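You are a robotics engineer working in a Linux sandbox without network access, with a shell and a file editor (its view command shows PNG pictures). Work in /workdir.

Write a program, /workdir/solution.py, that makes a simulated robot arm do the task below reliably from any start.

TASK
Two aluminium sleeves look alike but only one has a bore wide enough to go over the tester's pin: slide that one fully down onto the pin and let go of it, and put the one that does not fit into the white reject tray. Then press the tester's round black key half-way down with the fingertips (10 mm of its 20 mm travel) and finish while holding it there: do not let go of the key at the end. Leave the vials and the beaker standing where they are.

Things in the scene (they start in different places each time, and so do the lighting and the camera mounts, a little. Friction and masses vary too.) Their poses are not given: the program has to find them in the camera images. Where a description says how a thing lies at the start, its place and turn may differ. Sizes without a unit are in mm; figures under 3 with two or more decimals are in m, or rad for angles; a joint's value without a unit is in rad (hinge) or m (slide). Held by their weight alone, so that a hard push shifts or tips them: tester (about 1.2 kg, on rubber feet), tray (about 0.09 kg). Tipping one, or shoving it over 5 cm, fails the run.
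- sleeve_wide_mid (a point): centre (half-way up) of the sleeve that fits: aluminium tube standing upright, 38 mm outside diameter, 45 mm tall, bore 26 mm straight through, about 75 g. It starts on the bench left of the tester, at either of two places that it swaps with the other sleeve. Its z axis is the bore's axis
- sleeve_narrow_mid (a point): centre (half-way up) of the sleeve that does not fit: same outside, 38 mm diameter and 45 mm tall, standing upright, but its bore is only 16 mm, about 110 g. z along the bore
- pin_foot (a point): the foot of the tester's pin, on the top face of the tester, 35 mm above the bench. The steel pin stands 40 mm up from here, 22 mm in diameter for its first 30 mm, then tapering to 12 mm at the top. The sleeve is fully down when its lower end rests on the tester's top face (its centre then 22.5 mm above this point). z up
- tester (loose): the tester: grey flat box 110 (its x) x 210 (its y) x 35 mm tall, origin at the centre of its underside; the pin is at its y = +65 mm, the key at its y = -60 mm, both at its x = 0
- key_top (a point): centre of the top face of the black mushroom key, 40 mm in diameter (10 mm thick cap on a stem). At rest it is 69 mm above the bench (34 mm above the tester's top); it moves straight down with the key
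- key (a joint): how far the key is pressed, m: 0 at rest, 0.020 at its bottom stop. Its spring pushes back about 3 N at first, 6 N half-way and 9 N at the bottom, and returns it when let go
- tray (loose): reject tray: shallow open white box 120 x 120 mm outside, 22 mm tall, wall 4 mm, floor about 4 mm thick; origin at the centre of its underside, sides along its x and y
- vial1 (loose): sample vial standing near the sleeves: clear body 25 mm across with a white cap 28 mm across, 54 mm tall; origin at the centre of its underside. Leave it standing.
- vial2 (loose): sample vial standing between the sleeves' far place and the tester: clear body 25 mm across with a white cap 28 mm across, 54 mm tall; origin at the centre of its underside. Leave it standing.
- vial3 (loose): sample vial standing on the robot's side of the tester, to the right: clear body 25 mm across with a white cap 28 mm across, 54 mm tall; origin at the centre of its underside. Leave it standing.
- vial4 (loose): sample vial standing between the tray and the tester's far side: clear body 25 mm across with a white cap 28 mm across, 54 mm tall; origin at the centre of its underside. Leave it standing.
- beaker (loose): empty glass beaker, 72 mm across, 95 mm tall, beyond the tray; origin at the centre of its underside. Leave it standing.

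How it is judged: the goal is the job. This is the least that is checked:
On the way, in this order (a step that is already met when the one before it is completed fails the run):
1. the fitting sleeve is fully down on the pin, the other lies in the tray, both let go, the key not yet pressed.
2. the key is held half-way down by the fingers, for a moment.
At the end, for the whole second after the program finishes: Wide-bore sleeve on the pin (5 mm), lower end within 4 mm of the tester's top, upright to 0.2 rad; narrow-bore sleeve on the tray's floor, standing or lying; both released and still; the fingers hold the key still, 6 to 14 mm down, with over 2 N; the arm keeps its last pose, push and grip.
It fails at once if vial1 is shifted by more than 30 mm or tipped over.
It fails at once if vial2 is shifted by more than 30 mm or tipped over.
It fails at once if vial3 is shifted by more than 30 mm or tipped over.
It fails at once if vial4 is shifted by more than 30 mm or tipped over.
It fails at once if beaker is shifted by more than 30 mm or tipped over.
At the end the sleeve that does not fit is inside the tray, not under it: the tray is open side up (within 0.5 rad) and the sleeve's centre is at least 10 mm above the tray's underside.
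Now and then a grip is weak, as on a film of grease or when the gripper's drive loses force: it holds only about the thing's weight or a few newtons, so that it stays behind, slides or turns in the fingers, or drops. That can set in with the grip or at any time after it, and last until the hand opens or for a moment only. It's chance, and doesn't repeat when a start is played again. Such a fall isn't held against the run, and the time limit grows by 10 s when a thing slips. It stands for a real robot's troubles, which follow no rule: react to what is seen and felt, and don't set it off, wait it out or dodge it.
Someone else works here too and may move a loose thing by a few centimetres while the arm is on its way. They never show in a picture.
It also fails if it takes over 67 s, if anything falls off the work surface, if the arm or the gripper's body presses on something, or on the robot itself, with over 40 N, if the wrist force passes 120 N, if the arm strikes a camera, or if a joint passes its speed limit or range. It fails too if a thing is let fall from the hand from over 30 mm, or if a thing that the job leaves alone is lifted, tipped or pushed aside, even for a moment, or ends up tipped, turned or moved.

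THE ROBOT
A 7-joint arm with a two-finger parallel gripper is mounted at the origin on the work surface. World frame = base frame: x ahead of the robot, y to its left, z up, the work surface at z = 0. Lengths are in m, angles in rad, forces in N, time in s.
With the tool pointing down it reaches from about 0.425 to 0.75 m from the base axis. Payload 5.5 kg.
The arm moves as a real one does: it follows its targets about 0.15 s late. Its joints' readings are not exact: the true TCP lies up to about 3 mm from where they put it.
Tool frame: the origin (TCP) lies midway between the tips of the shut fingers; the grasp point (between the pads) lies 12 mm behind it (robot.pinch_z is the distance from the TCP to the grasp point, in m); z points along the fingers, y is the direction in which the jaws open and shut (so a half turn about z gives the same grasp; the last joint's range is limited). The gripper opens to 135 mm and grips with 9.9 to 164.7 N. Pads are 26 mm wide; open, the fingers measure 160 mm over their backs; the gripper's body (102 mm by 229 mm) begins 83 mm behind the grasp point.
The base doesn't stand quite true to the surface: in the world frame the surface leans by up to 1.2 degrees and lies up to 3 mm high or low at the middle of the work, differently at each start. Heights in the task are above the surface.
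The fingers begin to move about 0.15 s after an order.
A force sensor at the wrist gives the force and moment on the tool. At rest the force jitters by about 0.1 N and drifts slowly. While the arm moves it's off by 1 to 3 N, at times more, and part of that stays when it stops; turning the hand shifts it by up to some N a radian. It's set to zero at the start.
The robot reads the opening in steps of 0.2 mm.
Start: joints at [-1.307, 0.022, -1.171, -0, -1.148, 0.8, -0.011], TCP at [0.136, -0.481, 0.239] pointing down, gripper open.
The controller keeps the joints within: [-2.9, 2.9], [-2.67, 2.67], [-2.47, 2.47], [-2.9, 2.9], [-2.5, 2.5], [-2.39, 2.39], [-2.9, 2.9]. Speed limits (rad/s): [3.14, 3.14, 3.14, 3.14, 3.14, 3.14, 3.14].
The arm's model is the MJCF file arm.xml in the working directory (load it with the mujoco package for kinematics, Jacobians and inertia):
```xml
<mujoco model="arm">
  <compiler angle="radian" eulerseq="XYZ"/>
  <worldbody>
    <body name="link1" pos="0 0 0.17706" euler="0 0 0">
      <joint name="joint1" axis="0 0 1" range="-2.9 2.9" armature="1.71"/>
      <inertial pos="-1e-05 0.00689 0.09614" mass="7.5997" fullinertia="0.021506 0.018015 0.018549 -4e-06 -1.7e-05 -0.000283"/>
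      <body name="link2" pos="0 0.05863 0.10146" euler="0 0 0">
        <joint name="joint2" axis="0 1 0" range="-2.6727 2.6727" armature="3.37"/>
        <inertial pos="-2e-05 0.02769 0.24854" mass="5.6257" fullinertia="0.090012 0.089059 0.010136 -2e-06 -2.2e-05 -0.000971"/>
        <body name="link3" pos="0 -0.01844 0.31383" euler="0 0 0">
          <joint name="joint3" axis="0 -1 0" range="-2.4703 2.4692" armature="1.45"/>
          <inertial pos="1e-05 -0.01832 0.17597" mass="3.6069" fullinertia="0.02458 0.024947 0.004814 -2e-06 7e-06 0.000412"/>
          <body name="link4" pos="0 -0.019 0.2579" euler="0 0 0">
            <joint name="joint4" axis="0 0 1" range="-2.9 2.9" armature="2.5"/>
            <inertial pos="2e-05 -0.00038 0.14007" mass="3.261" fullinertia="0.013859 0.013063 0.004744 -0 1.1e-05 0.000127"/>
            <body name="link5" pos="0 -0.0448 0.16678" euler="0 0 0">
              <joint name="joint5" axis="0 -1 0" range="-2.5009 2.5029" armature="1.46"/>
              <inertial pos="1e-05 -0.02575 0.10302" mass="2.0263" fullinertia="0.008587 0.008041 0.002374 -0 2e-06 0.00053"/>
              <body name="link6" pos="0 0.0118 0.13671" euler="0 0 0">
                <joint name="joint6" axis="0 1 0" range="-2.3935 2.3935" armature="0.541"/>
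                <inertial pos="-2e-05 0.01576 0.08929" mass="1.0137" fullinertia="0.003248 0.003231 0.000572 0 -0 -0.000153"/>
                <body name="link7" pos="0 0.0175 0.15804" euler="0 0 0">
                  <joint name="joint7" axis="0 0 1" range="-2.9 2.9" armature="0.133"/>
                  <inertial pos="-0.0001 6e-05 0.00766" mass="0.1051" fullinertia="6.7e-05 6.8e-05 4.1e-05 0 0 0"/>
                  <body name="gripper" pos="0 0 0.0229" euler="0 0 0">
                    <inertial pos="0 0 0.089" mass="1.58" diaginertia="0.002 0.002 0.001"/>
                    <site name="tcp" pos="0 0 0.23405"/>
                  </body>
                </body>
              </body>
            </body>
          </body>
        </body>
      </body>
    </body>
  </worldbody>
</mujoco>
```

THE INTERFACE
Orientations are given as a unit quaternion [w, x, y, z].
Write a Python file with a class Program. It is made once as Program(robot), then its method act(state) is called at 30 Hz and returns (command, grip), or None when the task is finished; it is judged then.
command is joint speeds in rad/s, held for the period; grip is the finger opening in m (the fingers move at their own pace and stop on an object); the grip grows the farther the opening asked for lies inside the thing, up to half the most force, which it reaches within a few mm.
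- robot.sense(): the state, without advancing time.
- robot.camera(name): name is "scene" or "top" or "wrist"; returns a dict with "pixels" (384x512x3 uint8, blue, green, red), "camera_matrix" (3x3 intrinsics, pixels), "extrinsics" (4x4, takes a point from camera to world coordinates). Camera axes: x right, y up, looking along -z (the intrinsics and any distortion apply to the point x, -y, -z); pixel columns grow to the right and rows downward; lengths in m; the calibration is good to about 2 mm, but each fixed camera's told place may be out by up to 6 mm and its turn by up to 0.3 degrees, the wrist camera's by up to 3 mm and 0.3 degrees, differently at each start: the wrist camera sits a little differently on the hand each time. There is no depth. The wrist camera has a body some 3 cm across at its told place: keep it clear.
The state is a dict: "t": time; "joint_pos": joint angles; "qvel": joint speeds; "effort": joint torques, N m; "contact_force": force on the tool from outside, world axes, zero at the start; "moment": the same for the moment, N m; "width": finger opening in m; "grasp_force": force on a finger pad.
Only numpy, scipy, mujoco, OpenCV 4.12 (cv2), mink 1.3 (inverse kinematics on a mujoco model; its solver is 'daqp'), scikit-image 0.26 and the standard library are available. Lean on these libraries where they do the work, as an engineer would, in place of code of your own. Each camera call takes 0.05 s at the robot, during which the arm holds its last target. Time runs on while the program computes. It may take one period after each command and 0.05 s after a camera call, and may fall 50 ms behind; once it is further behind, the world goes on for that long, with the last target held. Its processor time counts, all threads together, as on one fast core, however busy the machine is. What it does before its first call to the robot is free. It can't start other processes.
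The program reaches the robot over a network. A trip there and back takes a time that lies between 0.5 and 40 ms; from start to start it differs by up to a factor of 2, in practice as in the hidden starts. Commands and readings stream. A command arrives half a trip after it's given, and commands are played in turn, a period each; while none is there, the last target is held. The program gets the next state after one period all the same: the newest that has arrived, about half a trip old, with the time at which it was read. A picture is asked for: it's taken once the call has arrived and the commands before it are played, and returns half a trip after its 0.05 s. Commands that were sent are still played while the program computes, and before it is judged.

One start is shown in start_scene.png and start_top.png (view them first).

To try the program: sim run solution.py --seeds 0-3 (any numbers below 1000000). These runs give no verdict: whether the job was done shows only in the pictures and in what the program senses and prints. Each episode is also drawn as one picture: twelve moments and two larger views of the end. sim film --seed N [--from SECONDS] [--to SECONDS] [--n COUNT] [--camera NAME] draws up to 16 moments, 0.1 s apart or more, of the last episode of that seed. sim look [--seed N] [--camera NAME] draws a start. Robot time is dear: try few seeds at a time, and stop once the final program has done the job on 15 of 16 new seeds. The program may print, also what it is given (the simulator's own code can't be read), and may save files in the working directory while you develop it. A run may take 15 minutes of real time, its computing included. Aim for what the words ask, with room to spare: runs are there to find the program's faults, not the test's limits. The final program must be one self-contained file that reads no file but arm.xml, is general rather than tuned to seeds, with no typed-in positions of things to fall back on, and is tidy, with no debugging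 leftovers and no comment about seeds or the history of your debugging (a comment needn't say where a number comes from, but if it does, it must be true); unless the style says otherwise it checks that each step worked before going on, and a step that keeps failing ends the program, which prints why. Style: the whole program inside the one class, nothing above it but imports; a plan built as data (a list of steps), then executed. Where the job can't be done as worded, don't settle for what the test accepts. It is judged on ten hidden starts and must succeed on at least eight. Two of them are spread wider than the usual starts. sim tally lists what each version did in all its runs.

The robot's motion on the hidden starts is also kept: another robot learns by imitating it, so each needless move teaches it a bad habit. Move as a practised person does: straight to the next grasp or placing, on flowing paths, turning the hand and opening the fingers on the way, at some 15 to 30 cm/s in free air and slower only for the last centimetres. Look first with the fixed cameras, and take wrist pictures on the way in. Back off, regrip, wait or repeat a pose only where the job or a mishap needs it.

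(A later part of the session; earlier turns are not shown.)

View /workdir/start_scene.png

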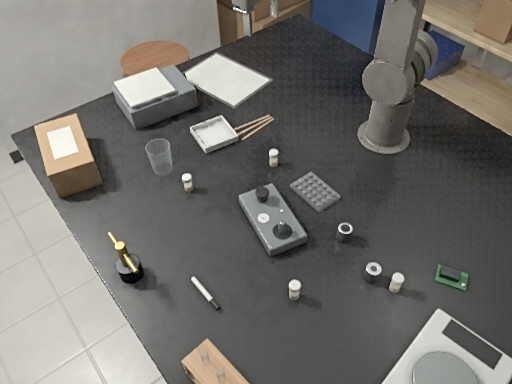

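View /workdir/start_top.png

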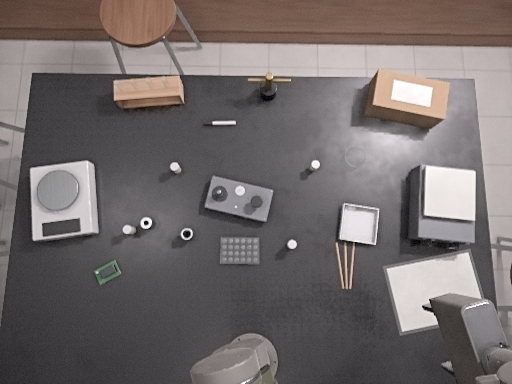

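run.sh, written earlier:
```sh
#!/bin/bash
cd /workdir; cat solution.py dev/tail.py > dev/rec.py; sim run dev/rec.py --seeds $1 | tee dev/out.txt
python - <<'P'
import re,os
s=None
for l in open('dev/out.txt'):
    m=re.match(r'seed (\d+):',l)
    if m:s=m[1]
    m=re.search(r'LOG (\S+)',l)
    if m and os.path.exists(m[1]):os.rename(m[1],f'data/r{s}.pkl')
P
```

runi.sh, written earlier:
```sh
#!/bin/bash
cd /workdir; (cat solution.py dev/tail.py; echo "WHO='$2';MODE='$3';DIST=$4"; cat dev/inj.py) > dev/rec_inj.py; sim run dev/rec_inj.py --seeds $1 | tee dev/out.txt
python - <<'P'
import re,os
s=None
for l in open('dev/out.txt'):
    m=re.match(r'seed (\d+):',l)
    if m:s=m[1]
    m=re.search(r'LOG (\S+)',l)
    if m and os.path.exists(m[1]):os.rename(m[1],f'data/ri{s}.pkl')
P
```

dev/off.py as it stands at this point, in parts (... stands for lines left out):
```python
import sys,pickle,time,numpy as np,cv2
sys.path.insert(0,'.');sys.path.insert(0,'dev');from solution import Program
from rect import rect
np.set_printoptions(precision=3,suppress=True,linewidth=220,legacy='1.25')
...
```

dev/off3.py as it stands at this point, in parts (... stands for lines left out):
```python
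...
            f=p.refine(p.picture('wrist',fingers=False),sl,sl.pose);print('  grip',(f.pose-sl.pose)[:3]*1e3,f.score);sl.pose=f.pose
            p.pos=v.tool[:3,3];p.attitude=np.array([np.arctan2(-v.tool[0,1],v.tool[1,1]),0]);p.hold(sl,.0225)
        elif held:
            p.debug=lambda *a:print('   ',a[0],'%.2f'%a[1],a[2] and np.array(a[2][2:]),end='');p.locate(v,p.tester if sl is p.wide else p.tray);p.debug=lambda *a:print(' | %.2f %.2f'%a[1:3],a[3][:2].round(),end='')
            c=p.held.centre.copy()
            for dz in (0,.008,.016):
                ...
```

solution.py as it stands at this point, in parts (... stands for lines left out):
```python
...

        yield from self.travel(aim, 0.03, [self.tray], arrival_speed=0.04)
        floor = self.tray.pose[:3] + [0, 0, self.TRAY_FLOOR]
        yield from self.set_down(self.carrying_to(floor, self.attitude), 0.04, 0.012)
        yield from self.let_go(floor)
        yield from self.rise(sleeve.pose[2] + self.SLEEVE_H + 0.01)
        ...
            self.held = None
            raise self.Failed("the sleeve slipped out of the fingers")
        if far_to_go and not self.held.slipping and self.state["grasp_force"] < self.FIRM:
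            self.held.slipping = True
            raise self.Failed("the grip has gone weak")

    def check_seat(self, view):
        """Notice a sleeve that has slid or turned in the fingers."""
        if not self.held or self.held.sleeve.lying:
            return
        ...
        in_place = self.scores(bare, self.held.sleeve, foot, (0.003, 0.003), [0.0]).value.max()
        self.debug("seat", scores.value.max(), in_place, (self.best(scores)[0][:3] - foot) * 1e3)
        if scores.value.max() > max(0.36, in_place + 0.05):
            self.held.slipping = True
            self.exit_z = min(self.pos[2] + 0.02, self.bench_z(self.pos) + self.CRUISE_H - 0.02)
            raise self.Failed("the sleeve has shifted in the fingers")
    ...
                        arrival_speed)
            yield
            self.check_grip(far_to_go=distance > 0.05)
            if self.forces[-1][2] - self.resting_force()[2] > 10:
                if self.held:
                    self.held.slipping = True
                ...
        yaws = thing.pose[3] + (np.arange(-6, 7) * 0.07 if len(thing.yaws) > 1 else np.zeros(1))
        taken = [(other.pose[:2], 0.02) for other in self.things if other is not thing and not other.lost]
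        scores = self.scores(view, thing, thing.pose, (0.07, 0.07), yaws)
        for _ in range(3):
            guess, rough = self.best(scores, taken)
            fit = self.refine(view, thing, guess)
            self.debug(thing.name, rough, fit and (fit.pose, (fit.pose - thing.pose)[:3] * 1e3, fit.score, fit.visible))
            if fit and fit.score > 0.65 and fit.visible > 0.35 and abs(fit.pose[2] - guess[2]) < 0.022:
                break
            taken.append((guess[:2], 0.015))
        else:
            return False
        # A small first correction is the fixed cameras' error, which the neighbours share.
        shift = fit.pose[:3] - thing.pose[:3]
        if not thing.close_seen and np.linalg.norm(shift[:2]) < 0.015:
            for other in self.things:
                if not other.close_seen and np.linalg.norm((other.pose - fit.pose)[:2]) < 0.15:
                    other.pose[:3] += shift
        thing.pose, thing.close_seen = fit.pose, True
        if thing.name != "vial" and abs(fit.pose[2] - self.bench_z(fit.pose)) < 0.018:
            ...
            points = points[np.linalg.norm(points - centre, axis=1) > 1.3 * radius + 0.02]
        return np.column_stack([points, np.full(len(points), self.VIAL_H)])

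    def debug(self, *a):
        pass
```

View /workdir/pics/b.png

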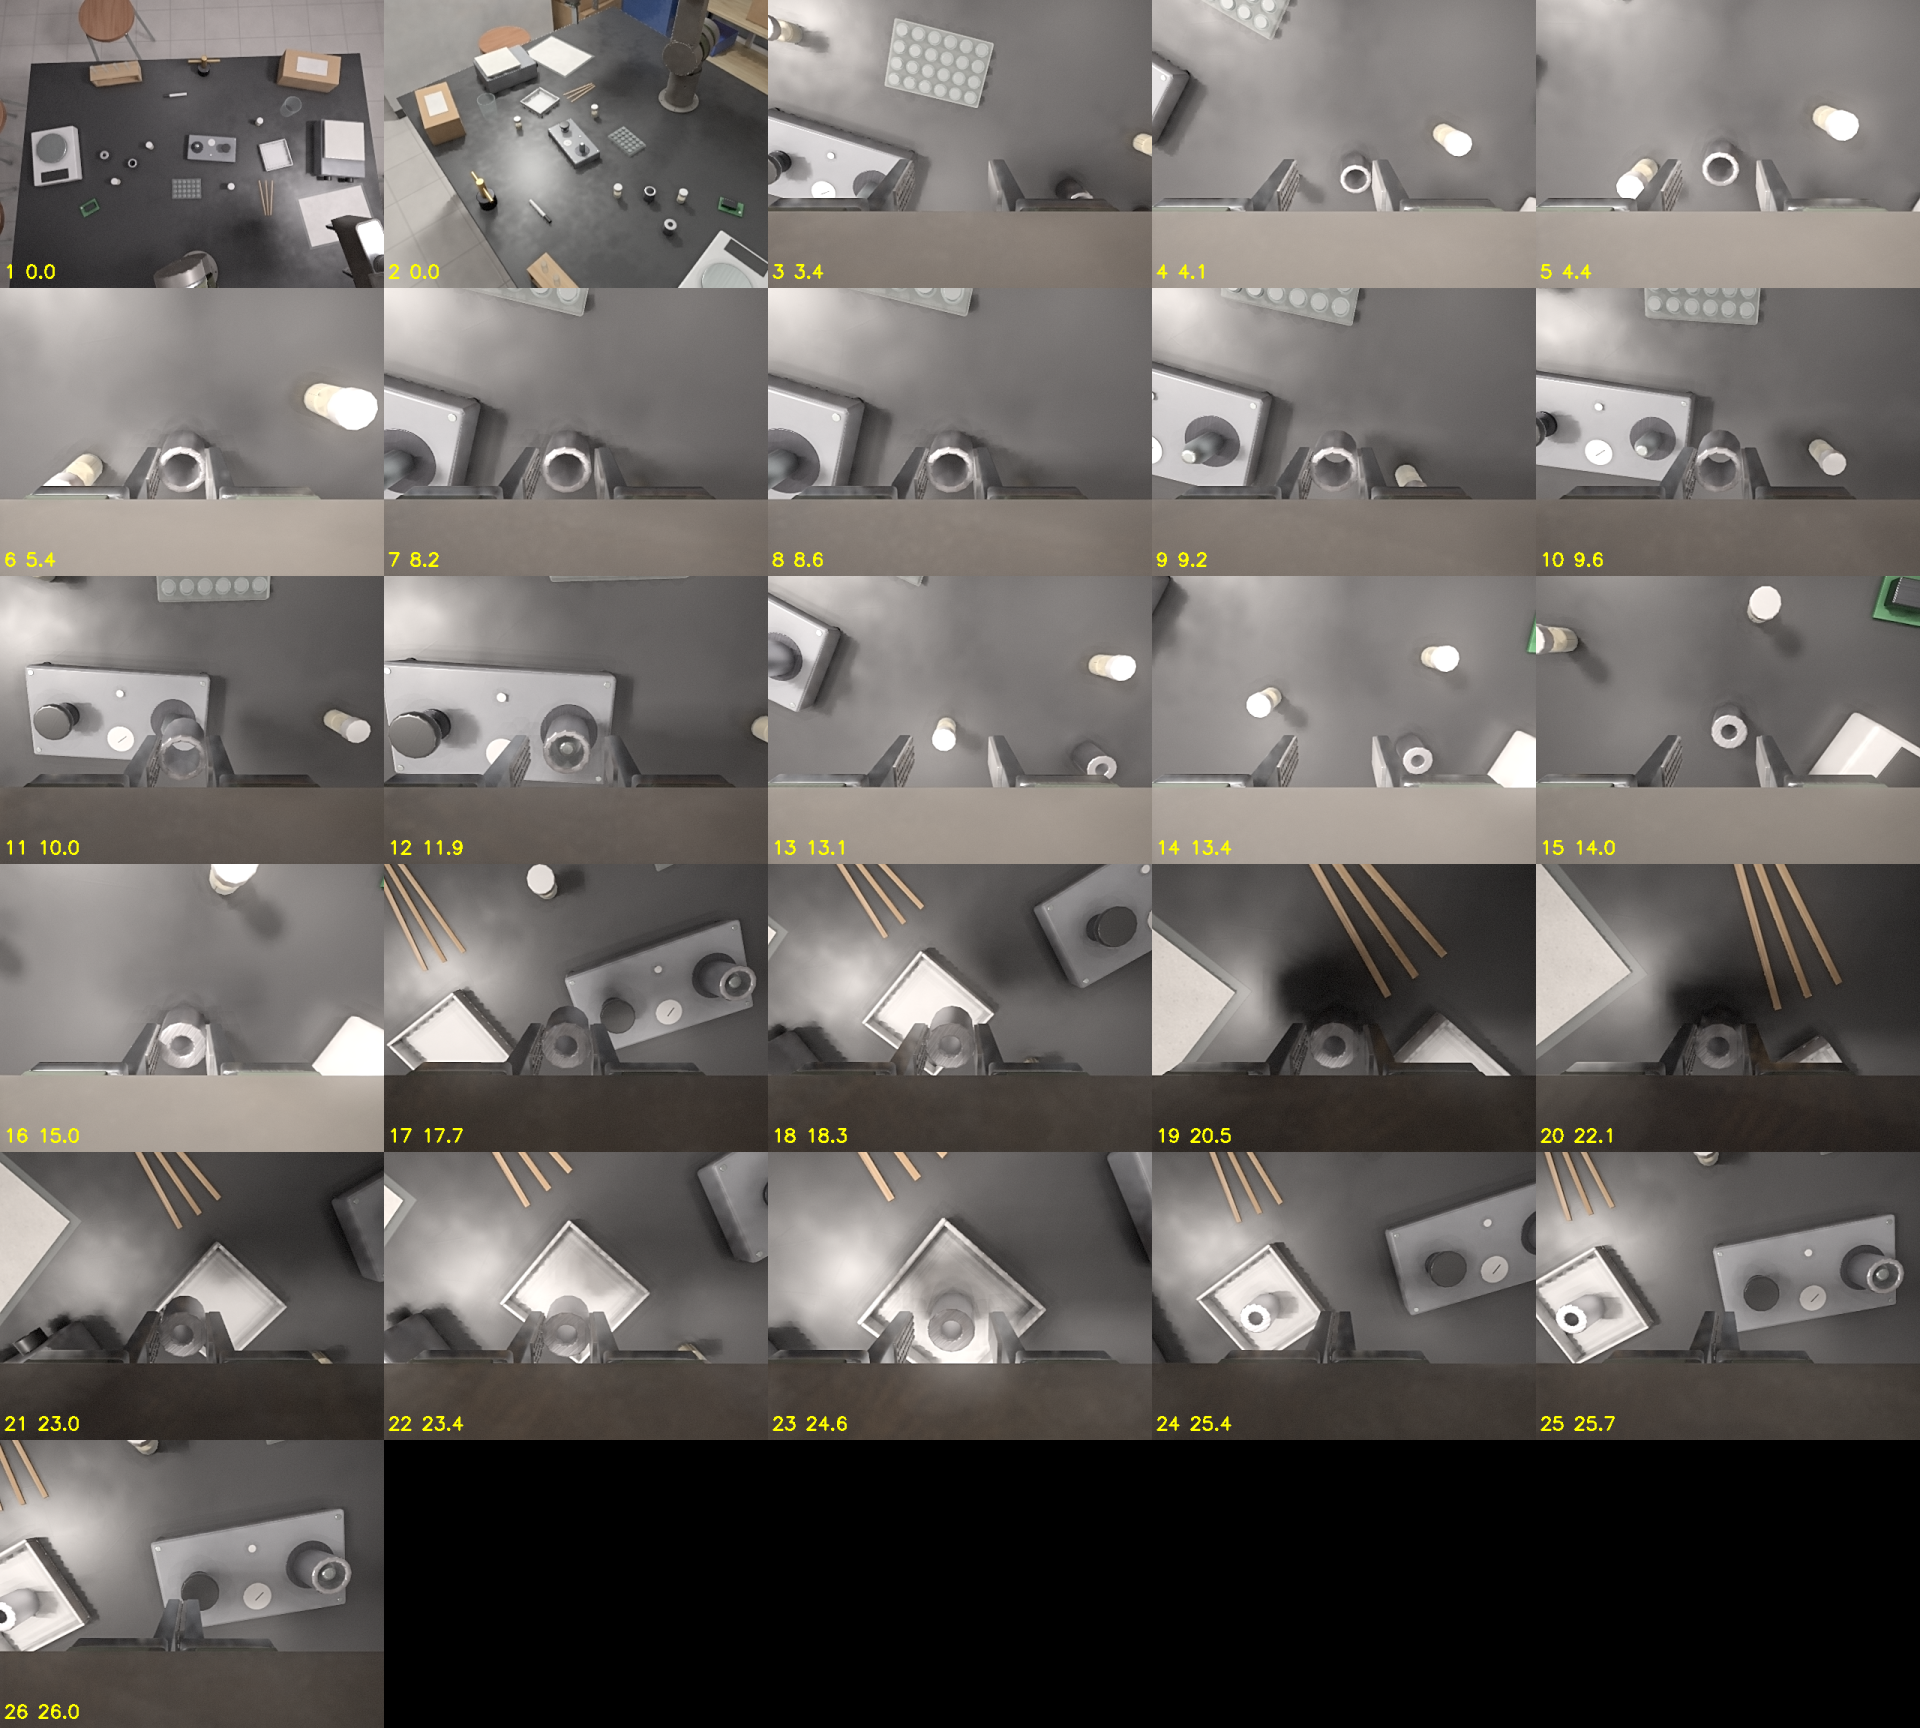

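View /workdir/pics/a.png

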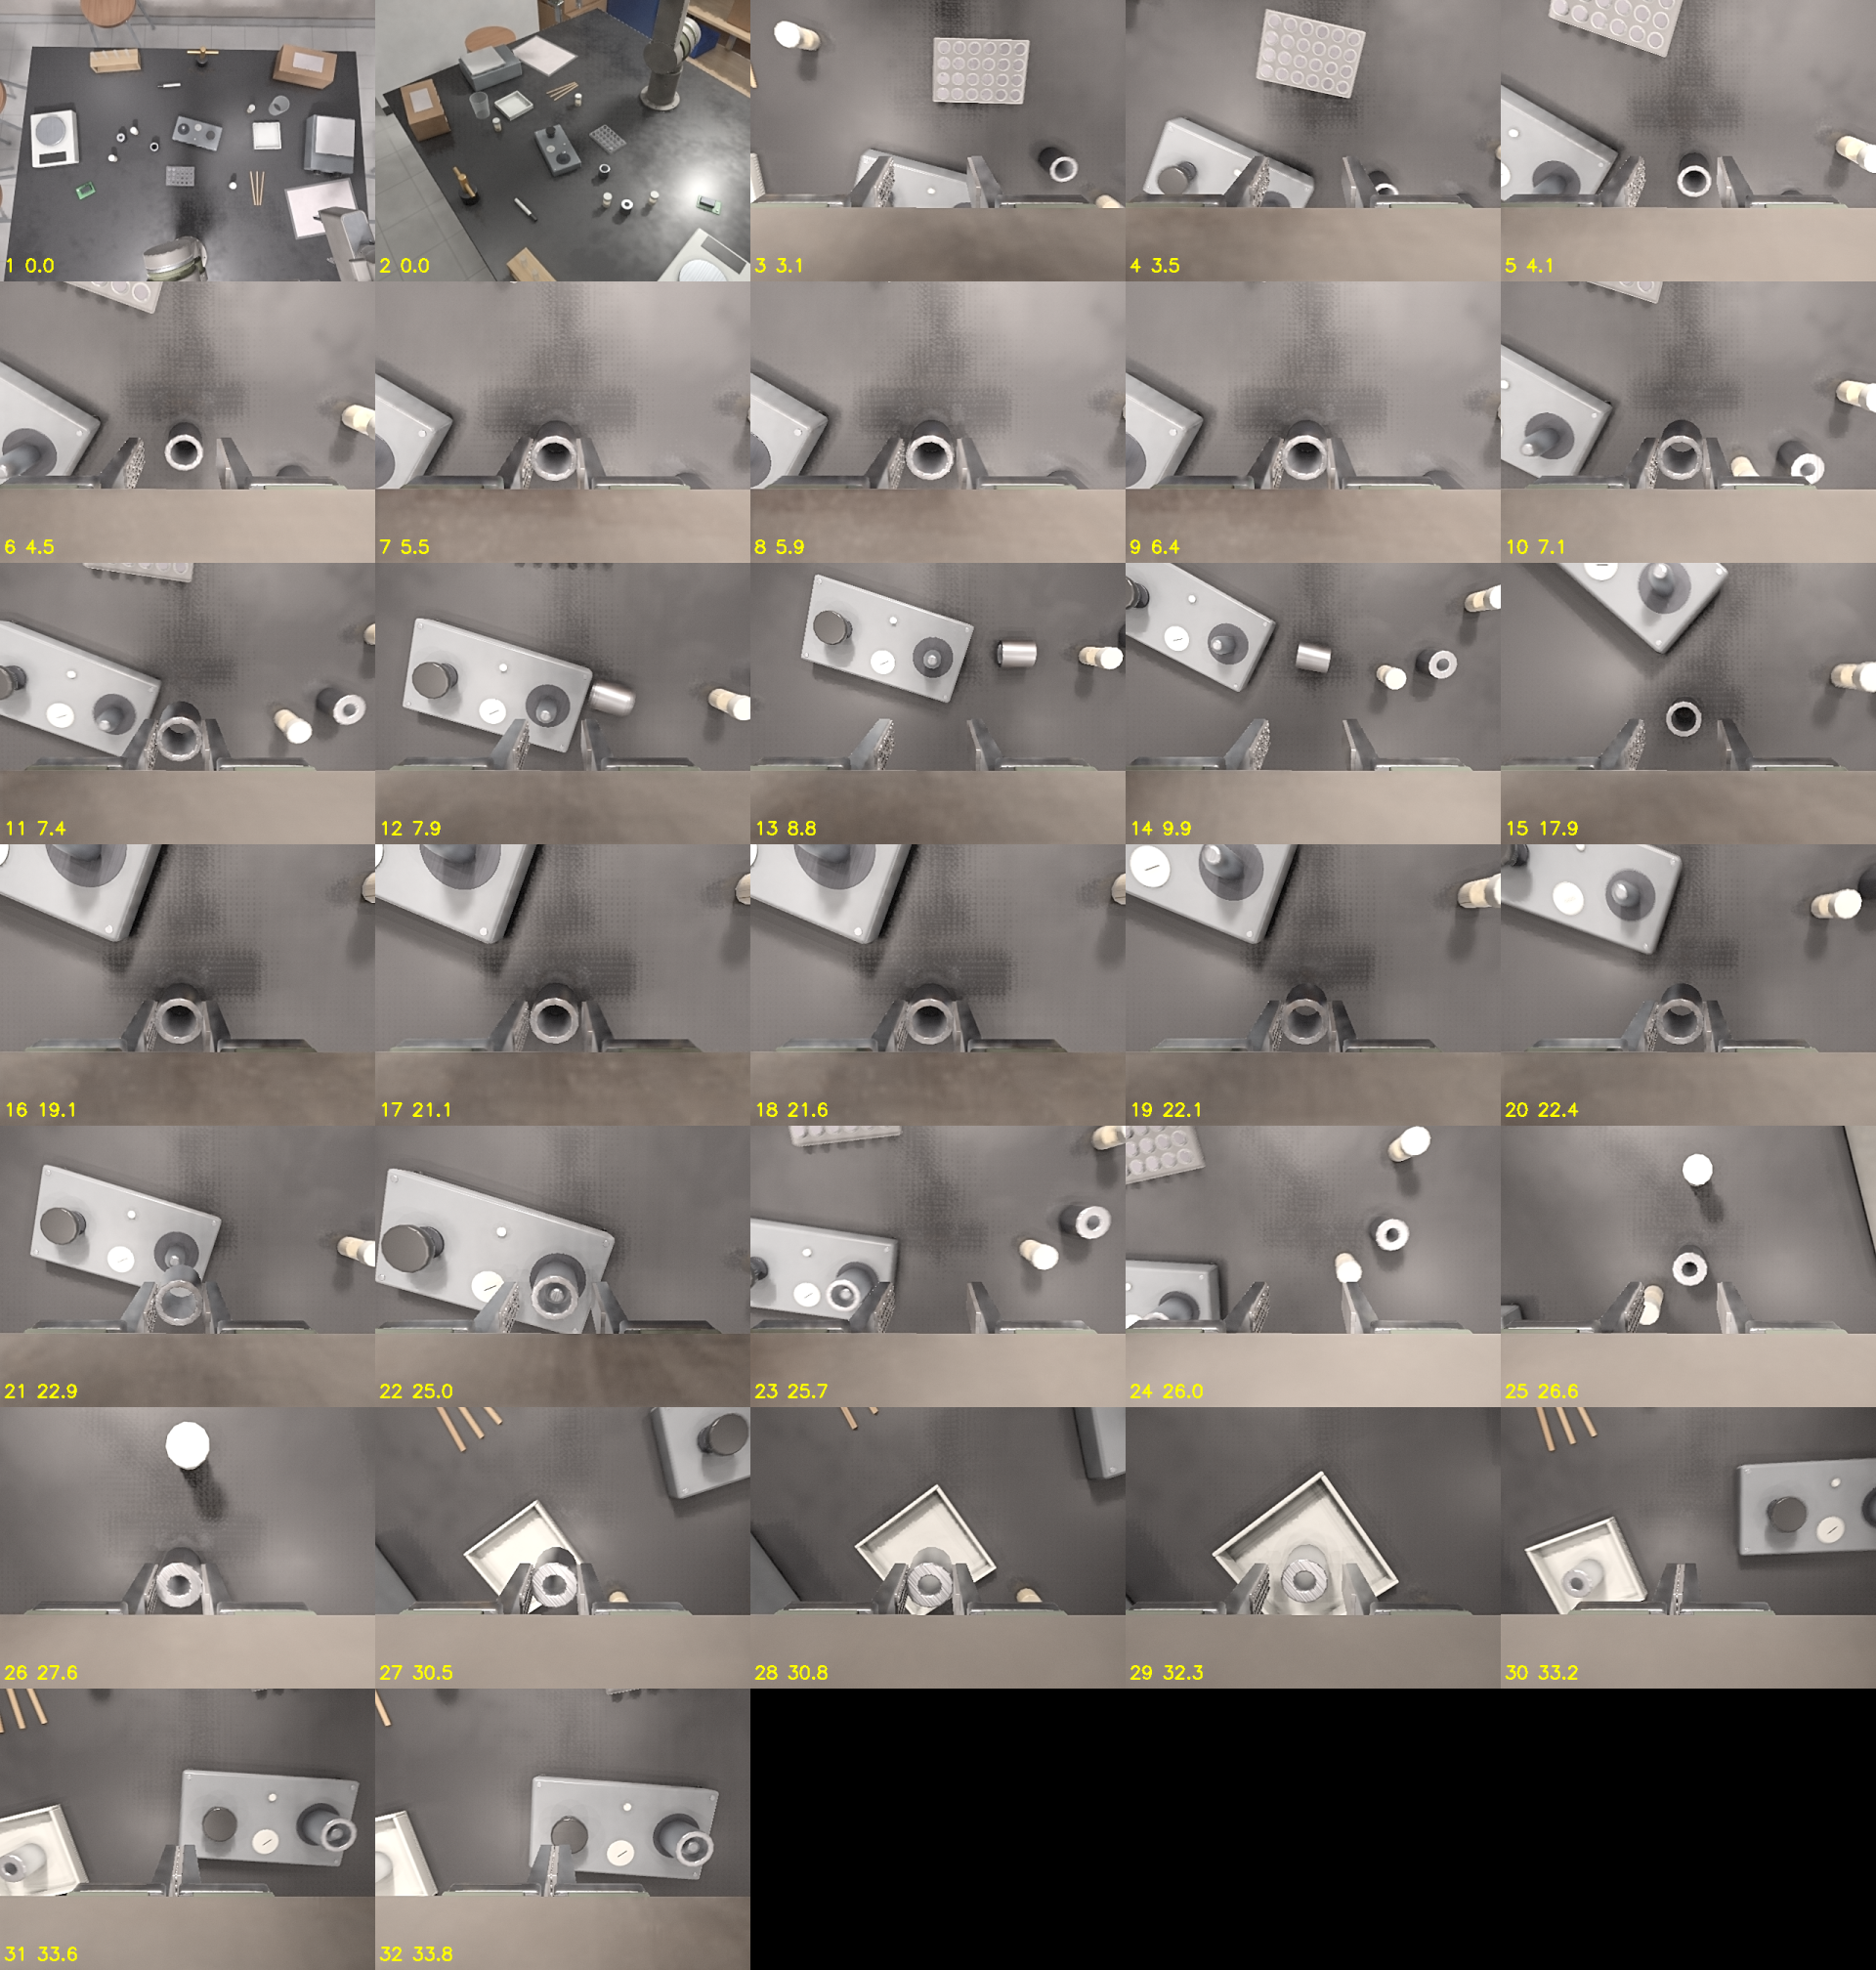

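```bash
cd /workdir; python - <<'E'
import re
s=open('solution.py').read()
def r(a,b):
    global s
    assert a in s,a
    s=s.replace(a,b)
def rep(a,b,new):
    global s
    i=s.index(a);j=s.index(b,i);s=s[:i]+new+s[j:]
rep('        """Notice a sleeve that has slid','            self.held.slipping = True\n            self.exit_z','''        """Notice the wide sleeve having slid or turned in the fingers, which shifts its rim along the pads."""
        if not self.held or self.held.sleeve is not self.wide:
            return
        foot = view.tool[:3, :3] @ self.held.centre + view.tool[:3, 3] - [0, 0, self.SLEEVE_H / 2]
        bare = self.make_view(self.wrist_shot, view.tool @ self.mount, wrist=True, fingers=False)
        bare.grey = view.grey
        scores = self.scores(bare, self.wide, foot, (0.014, 0.014), [0.0])
        shifts = np.dstack(np.meshgrid(scores.x - foot[0], scores.y - foot[1]))
        along, across = np.abs(shifts @ view.tool[:2, :2]).transpose(2, 0, 1)
        in_place, shifted = (scores.value[(across < 0.003) & zone].max() for zone in (along < 0.005, along >= 0.005))
        self.debug("seat", shifted, in_place)
        if shifted > max(0.36, in_place + 0.05):
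''')
r("if self.forces[-1][2] - self.resting_force()[2] > 10:","if self.vel[2] <= 0 and self.forces[-1][2] - self.resting_force()[2] > 10:")
r("self.attitude), 0.04, 0.012)","self.attitude), 0.04, 0.016)")
rep("        for _ in range(3):\n            guess, rough","        # A small first","""        fits = []
        for _ in range(3):
            guess, rough = self.best(scores, taken)
            taken.append((guess[:2], 0.008))
            fit = self.refine(view, thing, guess)
            self.debug(thing.name, rough, fit and (fit.pose, (fit.pose - thing.pose)[:3] * 1e3, fit.score, fit.visible))
            if fit and fit.visible > 0.35 and abs(fit.pose[2] - guess[2]) < 0.022:
                if fit.score > (0.45 if rough > 0.75 else 0.65):
                    fits.append(fit)
                if fit.score > 0.82:
                    break
        if not fits:
            return False
        fit = max(fits, key=lambda fit: fit.score)
""")
open('dev/hooked.py','w').write(s)
E
cat > dev/strip.py <<'E'
import re
s=open('/workdir/dev/hooked.py').read()
s=re.sub(r'^ *self\.debug\(.*\n','',s,flags=re.M).replace("\n    def debug(self, *a):\n        pass\n","")
open('/workdir/solution.py','w').write(s)
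E
python dev/strip.py; sed -i 's/cat solution.py/cat dev\/hooked.py/' dev/run.sh dev/runi.sh
sed -i "s/from solution import/from hooked import/" dev/off.py; sed -i "s#data/r{s}#data/old/r{s}#; s/%a\[1:3\],a\[3\]\[:2\].round(),/%a[1:3],/" dev/off3.py; python dev/off3.py | grep tester; grep -n debug solution.py; awk 'length>120' solution.py; sed -n 85,520p solution.py
```

```text
    tester 0.46 [0.938 0.764] | 0.22 0.41 | 0.29 0.42 | 0.40 0.30 SLIP
    tester 0.60 [0.991 0.82 ] | 0.20 0.39 | 0.29 0.40 | 0.37 0.24 SLIP
    tester 0.64 [1.    0.737] | 0.14 0.32 | 0.21 0.35 | 0.33 0.19
    tester 0.34 [1.    0.433] | 0.11 0.31 | 0.24 0.34 | 0.36 0.23
    tester 0.40 [0.856 0.709] | 0.15 0.49 | 0.30 0.39 | 0.33 0.28
    tester 0.49 [0.917 0.85 ] | 0.17 0.51 | 0.34 0.50 | 0.42 0.32 SLIP
    tester 0.59 [0.968 0.707] | 0.15 0.19 | 0.10 0.25 | 0.10 0.16
    tester 0.38 [0.885 0.756] | 0.15 0.57 | 0.29 0.54 | 0.46 0.42
    tester 0.34 [0.976 0.646] | 0.18 0.51 | 0.23 0.50 | 0.45 0.42
    tester 0.38 [0.955 0.496] | 0.24 0.26 | 0.17 0.29 | 0.24 0.32
    tester 0.28 [0.945 0.575] | 0.10 0.59 | 0.37 0.50 | 0.34 0.26
    tester 0.36 [0.921 0.701] | 0.10 0.60 | 0.38 0.46 | 0.36 0.26 SLIP
    tester 0.56 [0.978 0.677] | 0.15 0.52 | 0.28 0.39 | 0.29 0.12
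    tester 0.27 [0.928 0.543] | 0.16 0.49 | 0.36 0.45 | 0.38 0.26 SLIP
    tester 0.41 [0.956 0.511] | 0.13 0.31 | 0.22 0.37 | 0.31 0.15
    tester 0.39 [0.918 0.669] | 0.12 0.59 | 0.27 0.46 | 0.32 0.22
    tester 0.45 [0.961 0.811] | 0.09 0.57 | 0.28 0.43 | 0.31 0.26
    tester 0.53 [0.965 0.639] | 0.15 0.56 | 0.28 0.37 | 0.26 0.16
        while index < len(plan):
            name, action, arguments, fallback = plan[index]
            deadline = self.state["t"] + self.STEP_TIME
            try:
                for _ in action(*arguments):
                    yield
                    if self.state["t"] > deadline:
                        raise self.Failed("it takes too long")
                index += 1
            except self.Failed as reason:
                failures[name] += 1
                print(f"{self.state['t']:.1f} s: could not {name}: {reason}")
                if failures[name] >= self.TRIES:
                    print(f"Stopping: '{name}' failed {self.TRIES} times.")
                    return
                index = names.index(fallback)
        print(f"Done after {self.state['t']:.1f} s.")

    def act(self, state):
        self.read(state)
        if next(self.run, "finished") == "finished":
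            return None
        self.tool_task.set_target(mink.SE3.from_rotation_and_translation(
            mink.SO3.from_matrix(self.hand_axes(self.attitude)), self.pos))
        speeds = mink.solve_ik(self.target, [self.tool_task, self.posture_task], self.DT, "daqp",
                               damping=1e-6, limits=self.limits)
        self.target.integrate_inplace(speeds, self.DT)
        return speeds, self.opening

    def read(self, state):
        self.state = state
        self.sensed.update(state["joint_pos"])
        self.tool = self.sensed.get_transform_frame_to_world("tcp", "site").as_matrix()
        self.forces.append(np.array(state["contact_force"]))

    # ----------------------------------------------------------------- steps

    def survey(self):
        """Find everything with the two fixed cameras."""
        yield
        self.wrist_shot = self.robot.camera("wrist")
        self.mount = np.linalg.inv(self.tool) @ self.wrist_shot["extrinsics"]
        views = [self.picture("top"), self.picture("scene")]
        taken = []
        for group in ([self.tester], [self.tray], [self.narrow], [self.wide], self.vials, [self.beaker]):
            scores = self.bench_scores(views, group[0])
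            for thing in group:
                thing.pose, score = self.best(scores, taken)
                if score < 0.55 and thing.name not in ("vial", "beaker"):
                    raise self.Failed(f"the {thing.name} is not to be seen")
                taken += self.footprint(thing)
        self.clutter = self.find_clutter(views[0], taken)

    def pick(self, sleeve):
        if self.held and self.held.slipping:
            yield from self.put_aside()
        if self.held:
            return
        if sleeve.lost:
            yield from self.search(sleeve)
        if sleeve.placed:
            return
        if sleeve.lying:
            yield from self.grip_lying(sleeve)
            if sleeve is self.narrow:
                return
            yield from self.put_aside(stand_up=True)
        yield from self.grip_standing(sleeve)

    def put_on_pin(self, sleeve):
        if sleeve.placed:
            return

        def aim(height=self.PIN_H - self.TESTER_H + 0.003):
            pin = self.on_tester(self.PIN_Y)
            attitude = np.array([self.bearing(pin), 0.0])
            return self.carrying_to(pin + [0, 0, height], attitude), attitude

        yield from self.travel(aim, 0.0, [self.tester], arrival_speed=0.05)
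        yield from self.set_down(aim(0.0)[0], 0.05, 0.012)
        yield from self.let_go(self.on_tester(self.PIN_Y))
        yield from self.rise(sleeve.pose[2] + self.SLEEVE_H + 0.01)
        sleeve.placed = self.is_on_pin(self.picture("wrist"))
        if not sleeve.placed:
            sleeve.lost = True
            raise self.Failed("the sleeve is not seen down on the pin")

    def put_in_tray(self, sleeve):
        if sleeve.placed:
            return

        def aim(height=0.008):
            floor = self.tray.pose[:3] + [0, 0, self.TRAY_FLOOR + height]
            attitude = self.roomiest_yaw(floor + [0, 0, self.GRIP_H], [self.tray, sleeve])
            return self.carrying_to(floor, attitude), attitude

        yield from self.travel(aim, 0.03, [self.tray], arrival_speed=0.04)
        floor = self.tray.pose[:3] + [0, 0, self.TRAY_FLOOR]
        yield from self.set_down(self.carrying_to(floor, self.attitude), 0.04, 0.016)
        yield from self.let_go(floor)
        yield from self.rise(sleeve.pose[2] + self.SLEEVE_H + 0.01)
        sleeve.placed = self.is_in_tray(self.picture("wrist"))
        if not sleeve.placed:
            sleeve.lost = True
            raise self.Failed("the sleeve is not seen in the tray")

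    def press_key(self):
        self.opening = self.SHUT

        def aim():
            key = self.on_tester(self.KEY_Y) + [0, 0, self.KEY_H - self.TESTER_H + 0.007]
            return key, np.array([self.bearing(key), 0.0])

        yield from self.travel(aim, 0.0, [self.tester], arrival_speed=0.03)
        goal, attitude = aim()
        top = self.tester.pose[2] + self.KEY_H
        free = self.resting_force()[2]
        goal[2] = top - 0.02
        while self.state["grasp_force"] < 0.6 and self.forces[-1][2] - free < 3.5:
            if self.tool[2, 3] < top - 0.008:
                yield from self.back_off()
                raise self.Failed("the key was not felt")
            yield self.steer(goal, attitude, speed_z=0.03)
        goal[2] = self.tool[2, 3] - self.KEY_PRESS
        while abs(self.pos[2] - goal[2]) > 1e-4:
            yield self.steer(goal, attitude, speed_z=0.03)
        yield from self.wait(0.35)
        # The spring gives about 6 N half-way, shared by the two fingertips.
        pushes = (self.forces[-1][2] - free, 2 * self.state["grasp_force"])
        if not any(4.0 < push < 7.5 for push in pushes):
            yield from self.back_off()
            raise self.Failed(f"the key pushes back with {pushes[0]:.1f} N")

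    # -------------------------------------------------- gripping and placing

    def grip_standing(self, sleeve):
        def aim():
            tips = sleeve.pose[:3] + [0, 0, self.GRIP_H]
            return tips, self.roomiest_yaw(tips, [sleeve])

        self.opening = self.OPEN
        neighbours = [thing for thing in (self.narrow, *self.vials) if thing is not sleeve]
        yield from self.travel(aim, self.VIAL_H - self.GRIP_H, [sleeve, *neighbours])
        yield from self.close_on(sleeve)
        # The fingers have centred the sleeve: see exactly where it sits in the hand.
        view = self.picture("wrist", fingers=False)
        fit = self.refine(view, sleeve, sleeve.pose)
        if fit and fit.score > 0.5 and np.linalg.norm(fit.pose - sleeve.pose) < 0.012:
            # Its distance along the line of sight is averaged with that from the picture before.
            ray = fit.pose[:3] + [0, 0, self.SLEEVE_H] - view.eye
            sleeve.pose[:3] = fit.pose[:3] + ray / ray[2] * (sleeve.pose[2] - fit.pose[2]) / 2
        self.hold(sleeve, self.SLEEVE_H / 2)

    def grip_lying(self, sleeve):
        """Grip across the sleeve; the wide one with the hand tilted, so that it can be stood up."""
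        centre = sleeve.pose[:3] + [0, 0, self.SLEEVE_R + 0.004]
        bearing = self.bearing(centre)
        turn = (sleeve.pose[3] - bearing + np.pi / 2) % np.pi - np.pi / 2
        tilts = (-0.6, -0.45, -0.3) if sleeve is self.wide else (0.0,)
        attitudes = np.array([[bearing + t, tilt] for t in (turn, turn - np.copysign(np.pi, turn))
                              for tilt in tilts if abs(t) < 2.5])
        tips = centre + self.PINCH * self.hand_axes(attitudes)[:, :, 2]
        room = self.room(tips, attitudes, self.obstacles([sleeve]))
        choice = np.argmin(self.awkwardness(tips, attitudes, room) + attitudes[:, 1])
        if room[choice] < -0.004:
            sleeve.lost = True
            raise self.Failed("there is no room for the fingers round the fallen sleeve")
        self.opening = self.OPEN
        yield from self.travel(lambda: (tips[choice], attitudes[choice]), self.VIAL_H, [])
        yield from self.close_on(sleeve)
        self.hold(sleeve, self.SLEEVE_R)

    def close_on(self, sleeve):
        self.vel[:] = 0.0
        yield from self.wait(0.5, lambda: np.linalg.norm(self.tool[:3, 3] - self.pos) < 0.007)
        self.opening = self.GRIP
        yield from self.wait(0.8, lambda: self.state["grasp_force"] > 2)
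        yield from self.wait(0.07)
        self.exit_z = self.pos[2] + self.VIAL_H - 0.007
        if not self.EMPTY < self.state["width"] < 2 * self.SLEEVE_R + 0.003:
            sleeve.lost = sleeve.lying
            self.opening = self.OPEN
            yield from self.wait(0.3)
            raise self.Failed("the fingers did not shut on the sleeve")

    def hold(self, sleeve, half_height):
        centre = sleeve.pose[:3] + [0, 0, half_height]
        self.held = SimpleNamespace(sleeve=sleeve, half_height=half_height, tilt=self.attitude[1], slipping=False,
                                    centre=(centre - self.pos) @ self.hand_axes(self.attitude))

    def carrying_to(self, point, attitude):
        """Where the fingertips must be for the held sleeve's underside to be at the point."""
        return point + [0, 0, self.held.half_height] - self.hand_axes(attitude) @ self.held.centre

    def check_grip(self, far_to_go=False):
        """Notice a sleeve that is gone, or a grip too weak to carry it any distance."""
        if not self.held:
            return
        sleeve = self.held.sleeve
        if self.state["width"] < self.EMPTY:
            sleeve.lost = sleeve.lying or np.linalg.norm(self.tool[:2, 3] - sleeve.pose[:2]) > 0.02
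            if sleeve.lost:
                sleeve.pose[:2] = self.tool[:2, 3]
            self.held = None
            raise self.Failed("the sleeve slipped out of the fingers")
        if far_to_go and not self.held.slipping and self.state["grasp_force"] < self.FIRM:
            self.held.slipping = True
            raise self.Failed("the grip has gone weak")

    def check_seat(self, view):
        """Notice the wide sleeve having slid or turned in the fingers, which shifts its rim along the pads."""
        if not self.held or self.held.sleeve is not self.wide:
            return
        foot = view.tool[:3, :3] @ self.held.centre + view.tool[:3, 3] - [0, 0, self.SLEEVE_H / 2]
        bare = self.make_view(self.wrist_shot, view.tool @ self.mount, wrist=True, fingers=False)
        bare.grey = view.grey
        scores = self.scores(bare, self.wide, foot, (0.014, 0.014), [0.0])
        shifts = np.dstack(np.meshgrid(scores.x - foot[0], scores.y - foot[1]))
        along, across = np.abs(shifts @ view.tool[:2, :2]).transpose(2, 0, 1)
        in_place, shifted = (scores.value[(across < 0.003) & zone].max() for zone in (along < 0.005, along >= 0.005))
        if shifted > max(0.36, in_place + 0.05):
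            self.held.slipping = True
            self.exit_z = min(self.pos[2] + 0.02, self.bench_z(self.pos) + self.CRUISE_H - 0.02)
            raise self.Failed("the sleeve has shifted in the fingers")

    def set_down(self, seat, speed, slack):
        """Lower the held sleeve until it rests, at most `slack` above the seat, giving way sideways."""
        free, goal, caught = self.resting_force(), seat - [0, 0, 0.012], 0.0
        while True:
            self.check_grip()
            force = self.forces[-1] - free
            above = self.tool[2, 3] - seat[2]
            weak = self.state["grasp_force"] < self.FIRM
            if (force[2] > 3 and above < slack) or above < (0.001 if weak else -0.007):
                break
            side = np.linalg.norm(force[:2])
            if side > 3:
                goal[:2] += force[:2] / side * min(0.015, 0.004 * (side - 3)) * self.DT
            if force[2] > 6:
                caught += self.DT
                self.pos[2], self.vel[2] = self.tool[2, 3] - 0.001, 0.0
                if caught > 0.7:
                    self.held.slipping = True
                    yield from self.back_off()
                    raise self.Failed("the sleeve is caught on the way down")
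            sink = np.interp(self.pos[2] - seat[2], [0.001, 0.008], [0.012, speed])
            yield self.steer(goal, self.attitude, speed_z=sink)
        self.pos[2], self.vel[:] = self.tool[2, 3], 0.0

    def let_go(self, place):
        self.held.sleeve.pose[:3] = place
        self.held = None
        self.opening = self.OPEN
        yield from self.wait(1.0, lambda: self.state["width"] > 2 * self.SLEEVE_R + 0.004)

    # -------------------------------------------------------------- recovery

    def put_aside(self, stand_up=False):
        """Set the held sleeve down on free bench and let go, to take a fresh grip."""
        held, sleeve = self.held, self.held.sleeve
        held.slipping = True
        if stand_up:
            # Turned to within 0.35 rad of upright, the sleeve settles on its end when let go.
            tilt = min(0.95, held.tilt + 1.4)
            lean = np.pi / 2 - (tilt - held.tilt)
            held.half_height = self.SLEEVE_H / 2 * np.cos(lean) + self.SLEEVE_R * np.sin(lean)
            spot, attitude = self.free_spot(tilt)
        elif np.linalg.norm(self.pos[:2] - sleeve.pose[:2]) < 0.02:
            spot, attitude = sleeve.pose[:3].copy(), self.attitude.copy()
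        else:
            spot, attitude = self.free_spot(held.tilt)
        seat = self.carrying_to(spot, attitude)
        yield from self.travel(lambda: (seat + [0, 0, 0.02], attitude), 0.015, [], arrival_speed=0.035)
        yield from self.set_down(seat, 0.035, 0.035)
        yield from self.let_go(spot)
        self.exit_z = spot[2] + self.SLEEVE_H + 0.015
        sleeve.lying = sleeve.lost = sleeve.lying and not stand_up
        if stand_up:
            yield from self.wait(0.2)
            yield from self.rise(self.exit_z + 0.02)

    def free_spot(self, tilt):
        """The handiest place on the bench, and attitude, with room for the sleeve and the hand."""
        obstacles = self.obstacles([self.held.sleeve])
        grid = np.mgrid[-0.3:0.3:0.02, -0.3:0.3:0.02].reshape(2, -1).T + self.pos[:2] + 0.15 * self.vel[:2]
        radius = np.linalg.norm(grid, axis=1)
        grid = grid[(radius > self.INNER_REACH) & (radius < 0.68) & (grid[:, 0] > 0.25)]
        for thing in (self.tester, self.tray):
            for centre, size in self.footprint(thing):
                grid = grid[np.linalg.norm(grid - centre, axis=1) > size]
        crowding = np.maximum(0.06 - cKDTree(np.vstack([obstacles, self.clutter])[:, :2]).query(grid)[0], 0)
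        costs = 100 * crowding + 5 * np.linalg.norm(grid - self.pos[:2] - 0.15 * self.vel[:2], axis=1)
        options = []
        for index in np.argsort(costs)[:60 if tilt else 1]:
            spot = np.append(grid[index], self.bench_z(grid[index]))
            yaws = self.bearing(spot) + np.linspace(-2.1, 2.1, 15) if tilt else self.attitude[:1]
            attitudes = np.column_stack([yaws, np.full(len(yaws), tilt)])
            tips = self.carrying_to(spot, attitudes)
            total = costs[index] + self.awkwardness(tips, attitudes, self.room(tips, attitudes, obstacles))
            options.append((total.min(), spot, attitudes[total.argmin()]))
        return min(options, key=lambda option: option[0])[1:]

    def search(self, sleeve):
        """Look down on the place where the sleeve was lost; failing that, ask the fixed cameras."""
        spot = sleeve.pose[:2].copy()
        self.opening = self.OPEN
        for _ in range(5):
            reach = np.clip(np.linalg.norm(spot) + 0.05, self.INNER_REACH, 0.74)
            vantage = np.append(spot / np.linalg.norm(spot) * reach, self.bench_z(spot) + 0.17)
            attitude = np.array([self.bearing(spot), 0.0])
            yield from self.rise(self.bench_z(spot) + self.PIN_H + 0.015)
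            while np.linalg.norm(self.tool[:3, 3] - vantage) + 0.05 * np.abs(attitude - self.attitude).max() > 0.005:
                yield self.steer(vantage, attitude)
            view = self.picture("wrist")
            for thing in (self.tester, self.tray):
                if self.in_sight(thing) > 0.5:
                    self.locate(view, thing)
            sleeve.placed = self.is_on_pin(view) if sleeve is self.wide else self.is_in_tray(view)
            if sleeve.placed:
                sleeve.pose[:3] = self.on_tester(self.PIN_Y) if sleeve is self.wide else self.tray.pose[:3]
                sleeve.lost = False
                return
            score, pose, lying = self.sighting(view, sleeve, spot, (0.18, 0.18))
            if score > 0.66:
                # A fallen sleeve may still be rolling: it must be seen twice in the same place.
                at_rest = not lying or np.linalg.norm(pose[:2] - spot) < 0.005
                sleeve.pose, sleeve.lying = pose, lying
                if at_rest and self.in_sight(self.fallen if lying else sleeve, pose) > 0.95:
                    sleeve.lost = False
                    return
            else:
                views = [self.picture("top"), self.picture("scene")]
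                sightings = [self.sighting(view, sleeve, (0.5, 0.0), (0.3, 0.58)) for view in views]
                score, pose, _ = max(sightings, key=lambda sighting: sighting[0])
                if score < 0.66:
                    pose = self.on_tester(self.PIN_Y) if sleeve is self.wide else self.tray.pose
            spot = pose[:2].copy()
        raise self.Failed(f"the {sleeve.name} is nowhere to be seen")

    # ---------------------------------------------------------------- motion

    def steer(self, goal, attitude, speed=SPEED, speed_z=SPEED_Z):
        """Advance the commanded pose one period towards the goal, at bounded speed and acceleration."""
        def ease(distance, top_speed, brake):
            knee = 0.06 * brake
            return np.sign(distance) * np.minimum(top_speed, np.sqrt(2 * brake * abs(distance) + knee ** 2) - knee)

        gap = goal - self.pos
        distance = np.linalg.norm(gap[:2])
        wanted = np.append(self.heading(goal) * ease(distance, speed, self.BRAKE), ease(gap[2], speed_z, self.BRAKE))
        wanted *= min(1.0, self.SPEED / (np.linalg.norm(wanted) + 1e-9))
        change, most = wanted - self.vel, self.ACCEL * self.DT
        change[:2] *= min(1.0, most / (np.linalg.norm(change[:2]) + 1e-9))
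        change[2] = np.clip(change[2], -most, most)
        self.vel += change
        self.pos += self.vel * self.DT

        # Turning is spread over the way, and ends a little before it.
        turn = attitude - self.attitude
        time_left = max(0.1, (distance - 0.05) / self.SPEED)
        top_spin = np.minimum(self.SPEED_TURN * speed / self.SPEED * np.array([1.0, 0.5]), abs(turn) / time_left)
        self.spin += np.clip(ease(turn, top_spin, 3.0) - self.spin, -5 * self.DT, 5 * self.DT)
        self.attitude = self.attitude + self.spin * self.DT

    def heading(self, goal):
        """Direction to the goal: straight, unless that passes too close to the robot's base."""
        gap = (goal - self.pos)[:2]
        radius = np.linalg.norm(self.pos[:2])
        keep_out = min(self.INNER_REACH, np.linalg.norm(goal[:2]) - 0.005)
        inward = self.bearing(-self.pos)
        angle = (self.bearing(gap) - inward + np.pi) % (2 * np.pi) - np.pi
        tangent = np.arcsin(min(1.0, keep_out / radius))
        if abs(angle) < tangent and gap @ gap > radius ** 2 - keep_out ** 2:
            angle = np.copysign(tangent, angle)
        return np.array([np.cos(inward + angle), np.sin(inward + angle)])

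    def travel(self, aim, rim, watched, arrival_speed=0.0):
        """Arc up, across and down to aim(), taking wrist pictures of the watched things on the way in.

        The hand is lined up by the time it is `rim` above the goal, and goes lower only once a
        picture from there has confirmed the place of the first watched thing.
        """
        seeing, glances, misses, last_look, confirmed = iter(()), 0, 0, -np.inf, not watched
        goal, attitude = aim()
        while True:
            distance = np.linalg.norm((goal - self.pos)[:2])
            hover = goal[2] + rim + 0.03 * misses
            if next(seeing, "idle") != "idle":
                goal, attitude = aim()
            elif not confirmed and distance < 0.15:
                waited = self.state["t"] - last_look
                final = distance < 0.004 and self.pos[2] < hover + 0.016 and waited > (0.45 if misses else 0.15)
                if final or (glances < 2 and distance > 0.012 and waited > 0.35 and self.in_sight(watched[0]) > 0.55):
                    before, view = watched[0].pose.copy(), self.picture("wrist")
                    seen = self.locate(view, watched[0])
                    seeing = self.look_around(view, watched)
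                    glances, last_look = glances + 1, self.state["t"]
                    misses = 0 if seen else misses + final
                    if misses > 2:
                        watched[0].lost = True
                        raise self.Failed(f"the {watched[0].name} is not where it was")
                    confirmed = final and seen and np.linalg.norm((watched[0].pose - before)[:2]) < 0.03
                    goal, attitude = aim()
            hover = goal[2] + rim + 0.03 * misses
            self.funnel(goal, attitude, hover, goal[2] - 0.003 * (arrival_speed > 0) if confirmed else hover + 0.004,
                        arrival_speed)
            yield
            self.check_grip(far_to_go=distance > 0.05)
            if self.vel[2] <= 0 and self.forces[-1][2] - self.resting_force()[2] > 10:
                if self.held:
                    self.held.slipping = True
                yield from self.back_off()
                raise self.Failed("something is in the way")
            if confirmed and self.pos[2] < goal[2] + 0.0005 and self.offset(goal, attitude) < 0.003:
                return

    def offset(self, goal, attitude):
        """How far the hand is from being lined up over the goal."""
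        return np.linalg.norm((goal - self.pos)[:2]) + 0.05 * np.abs(attitude - self.attitude).max()

    def funnel(self, goal, attitude, hover, lowest, arrival_speed):
        """Steer one period along a funnel: high while far from the goal, lower as the hand lines up."""
        offset = self.offset(goal, attitude)
        cruise = max(self.bench_z(self.pos) + self.CRUISE_H, hover + 0.02)
        height = np.interp(offset, [0.002, 0.004, 0.015, 0.05], [lowest, hover + 0.004, hover + 0.015, cruise])
        if self.pos[2] > self.exit_z + 0.015:
            self.exit_z = -np.inf
        if offset > 0.004:
            height = max(height, self.exit_z + 0.02)
        speed_z = self.SPEED_Z
        if height < self.pos[2]:
            landing = np.sqrt(max(arrival_speed, 0.07) ** 2 + 0.6 * max(0.0, self.pos[2] - goal[2] - 0.005))
            glide = max(0.03, (self.pos[2] - height) * self.SPEED / (offset + 1e-6))
            speed_z = min(speed_z, landing, glide)
        clear = max(self.exit_z, min(hover - 0.01, goal[2] + 0.03))
        speed = np.interp(self.pos[2], [clear, clear + 0.015], [0.01, self.SPEED])
```

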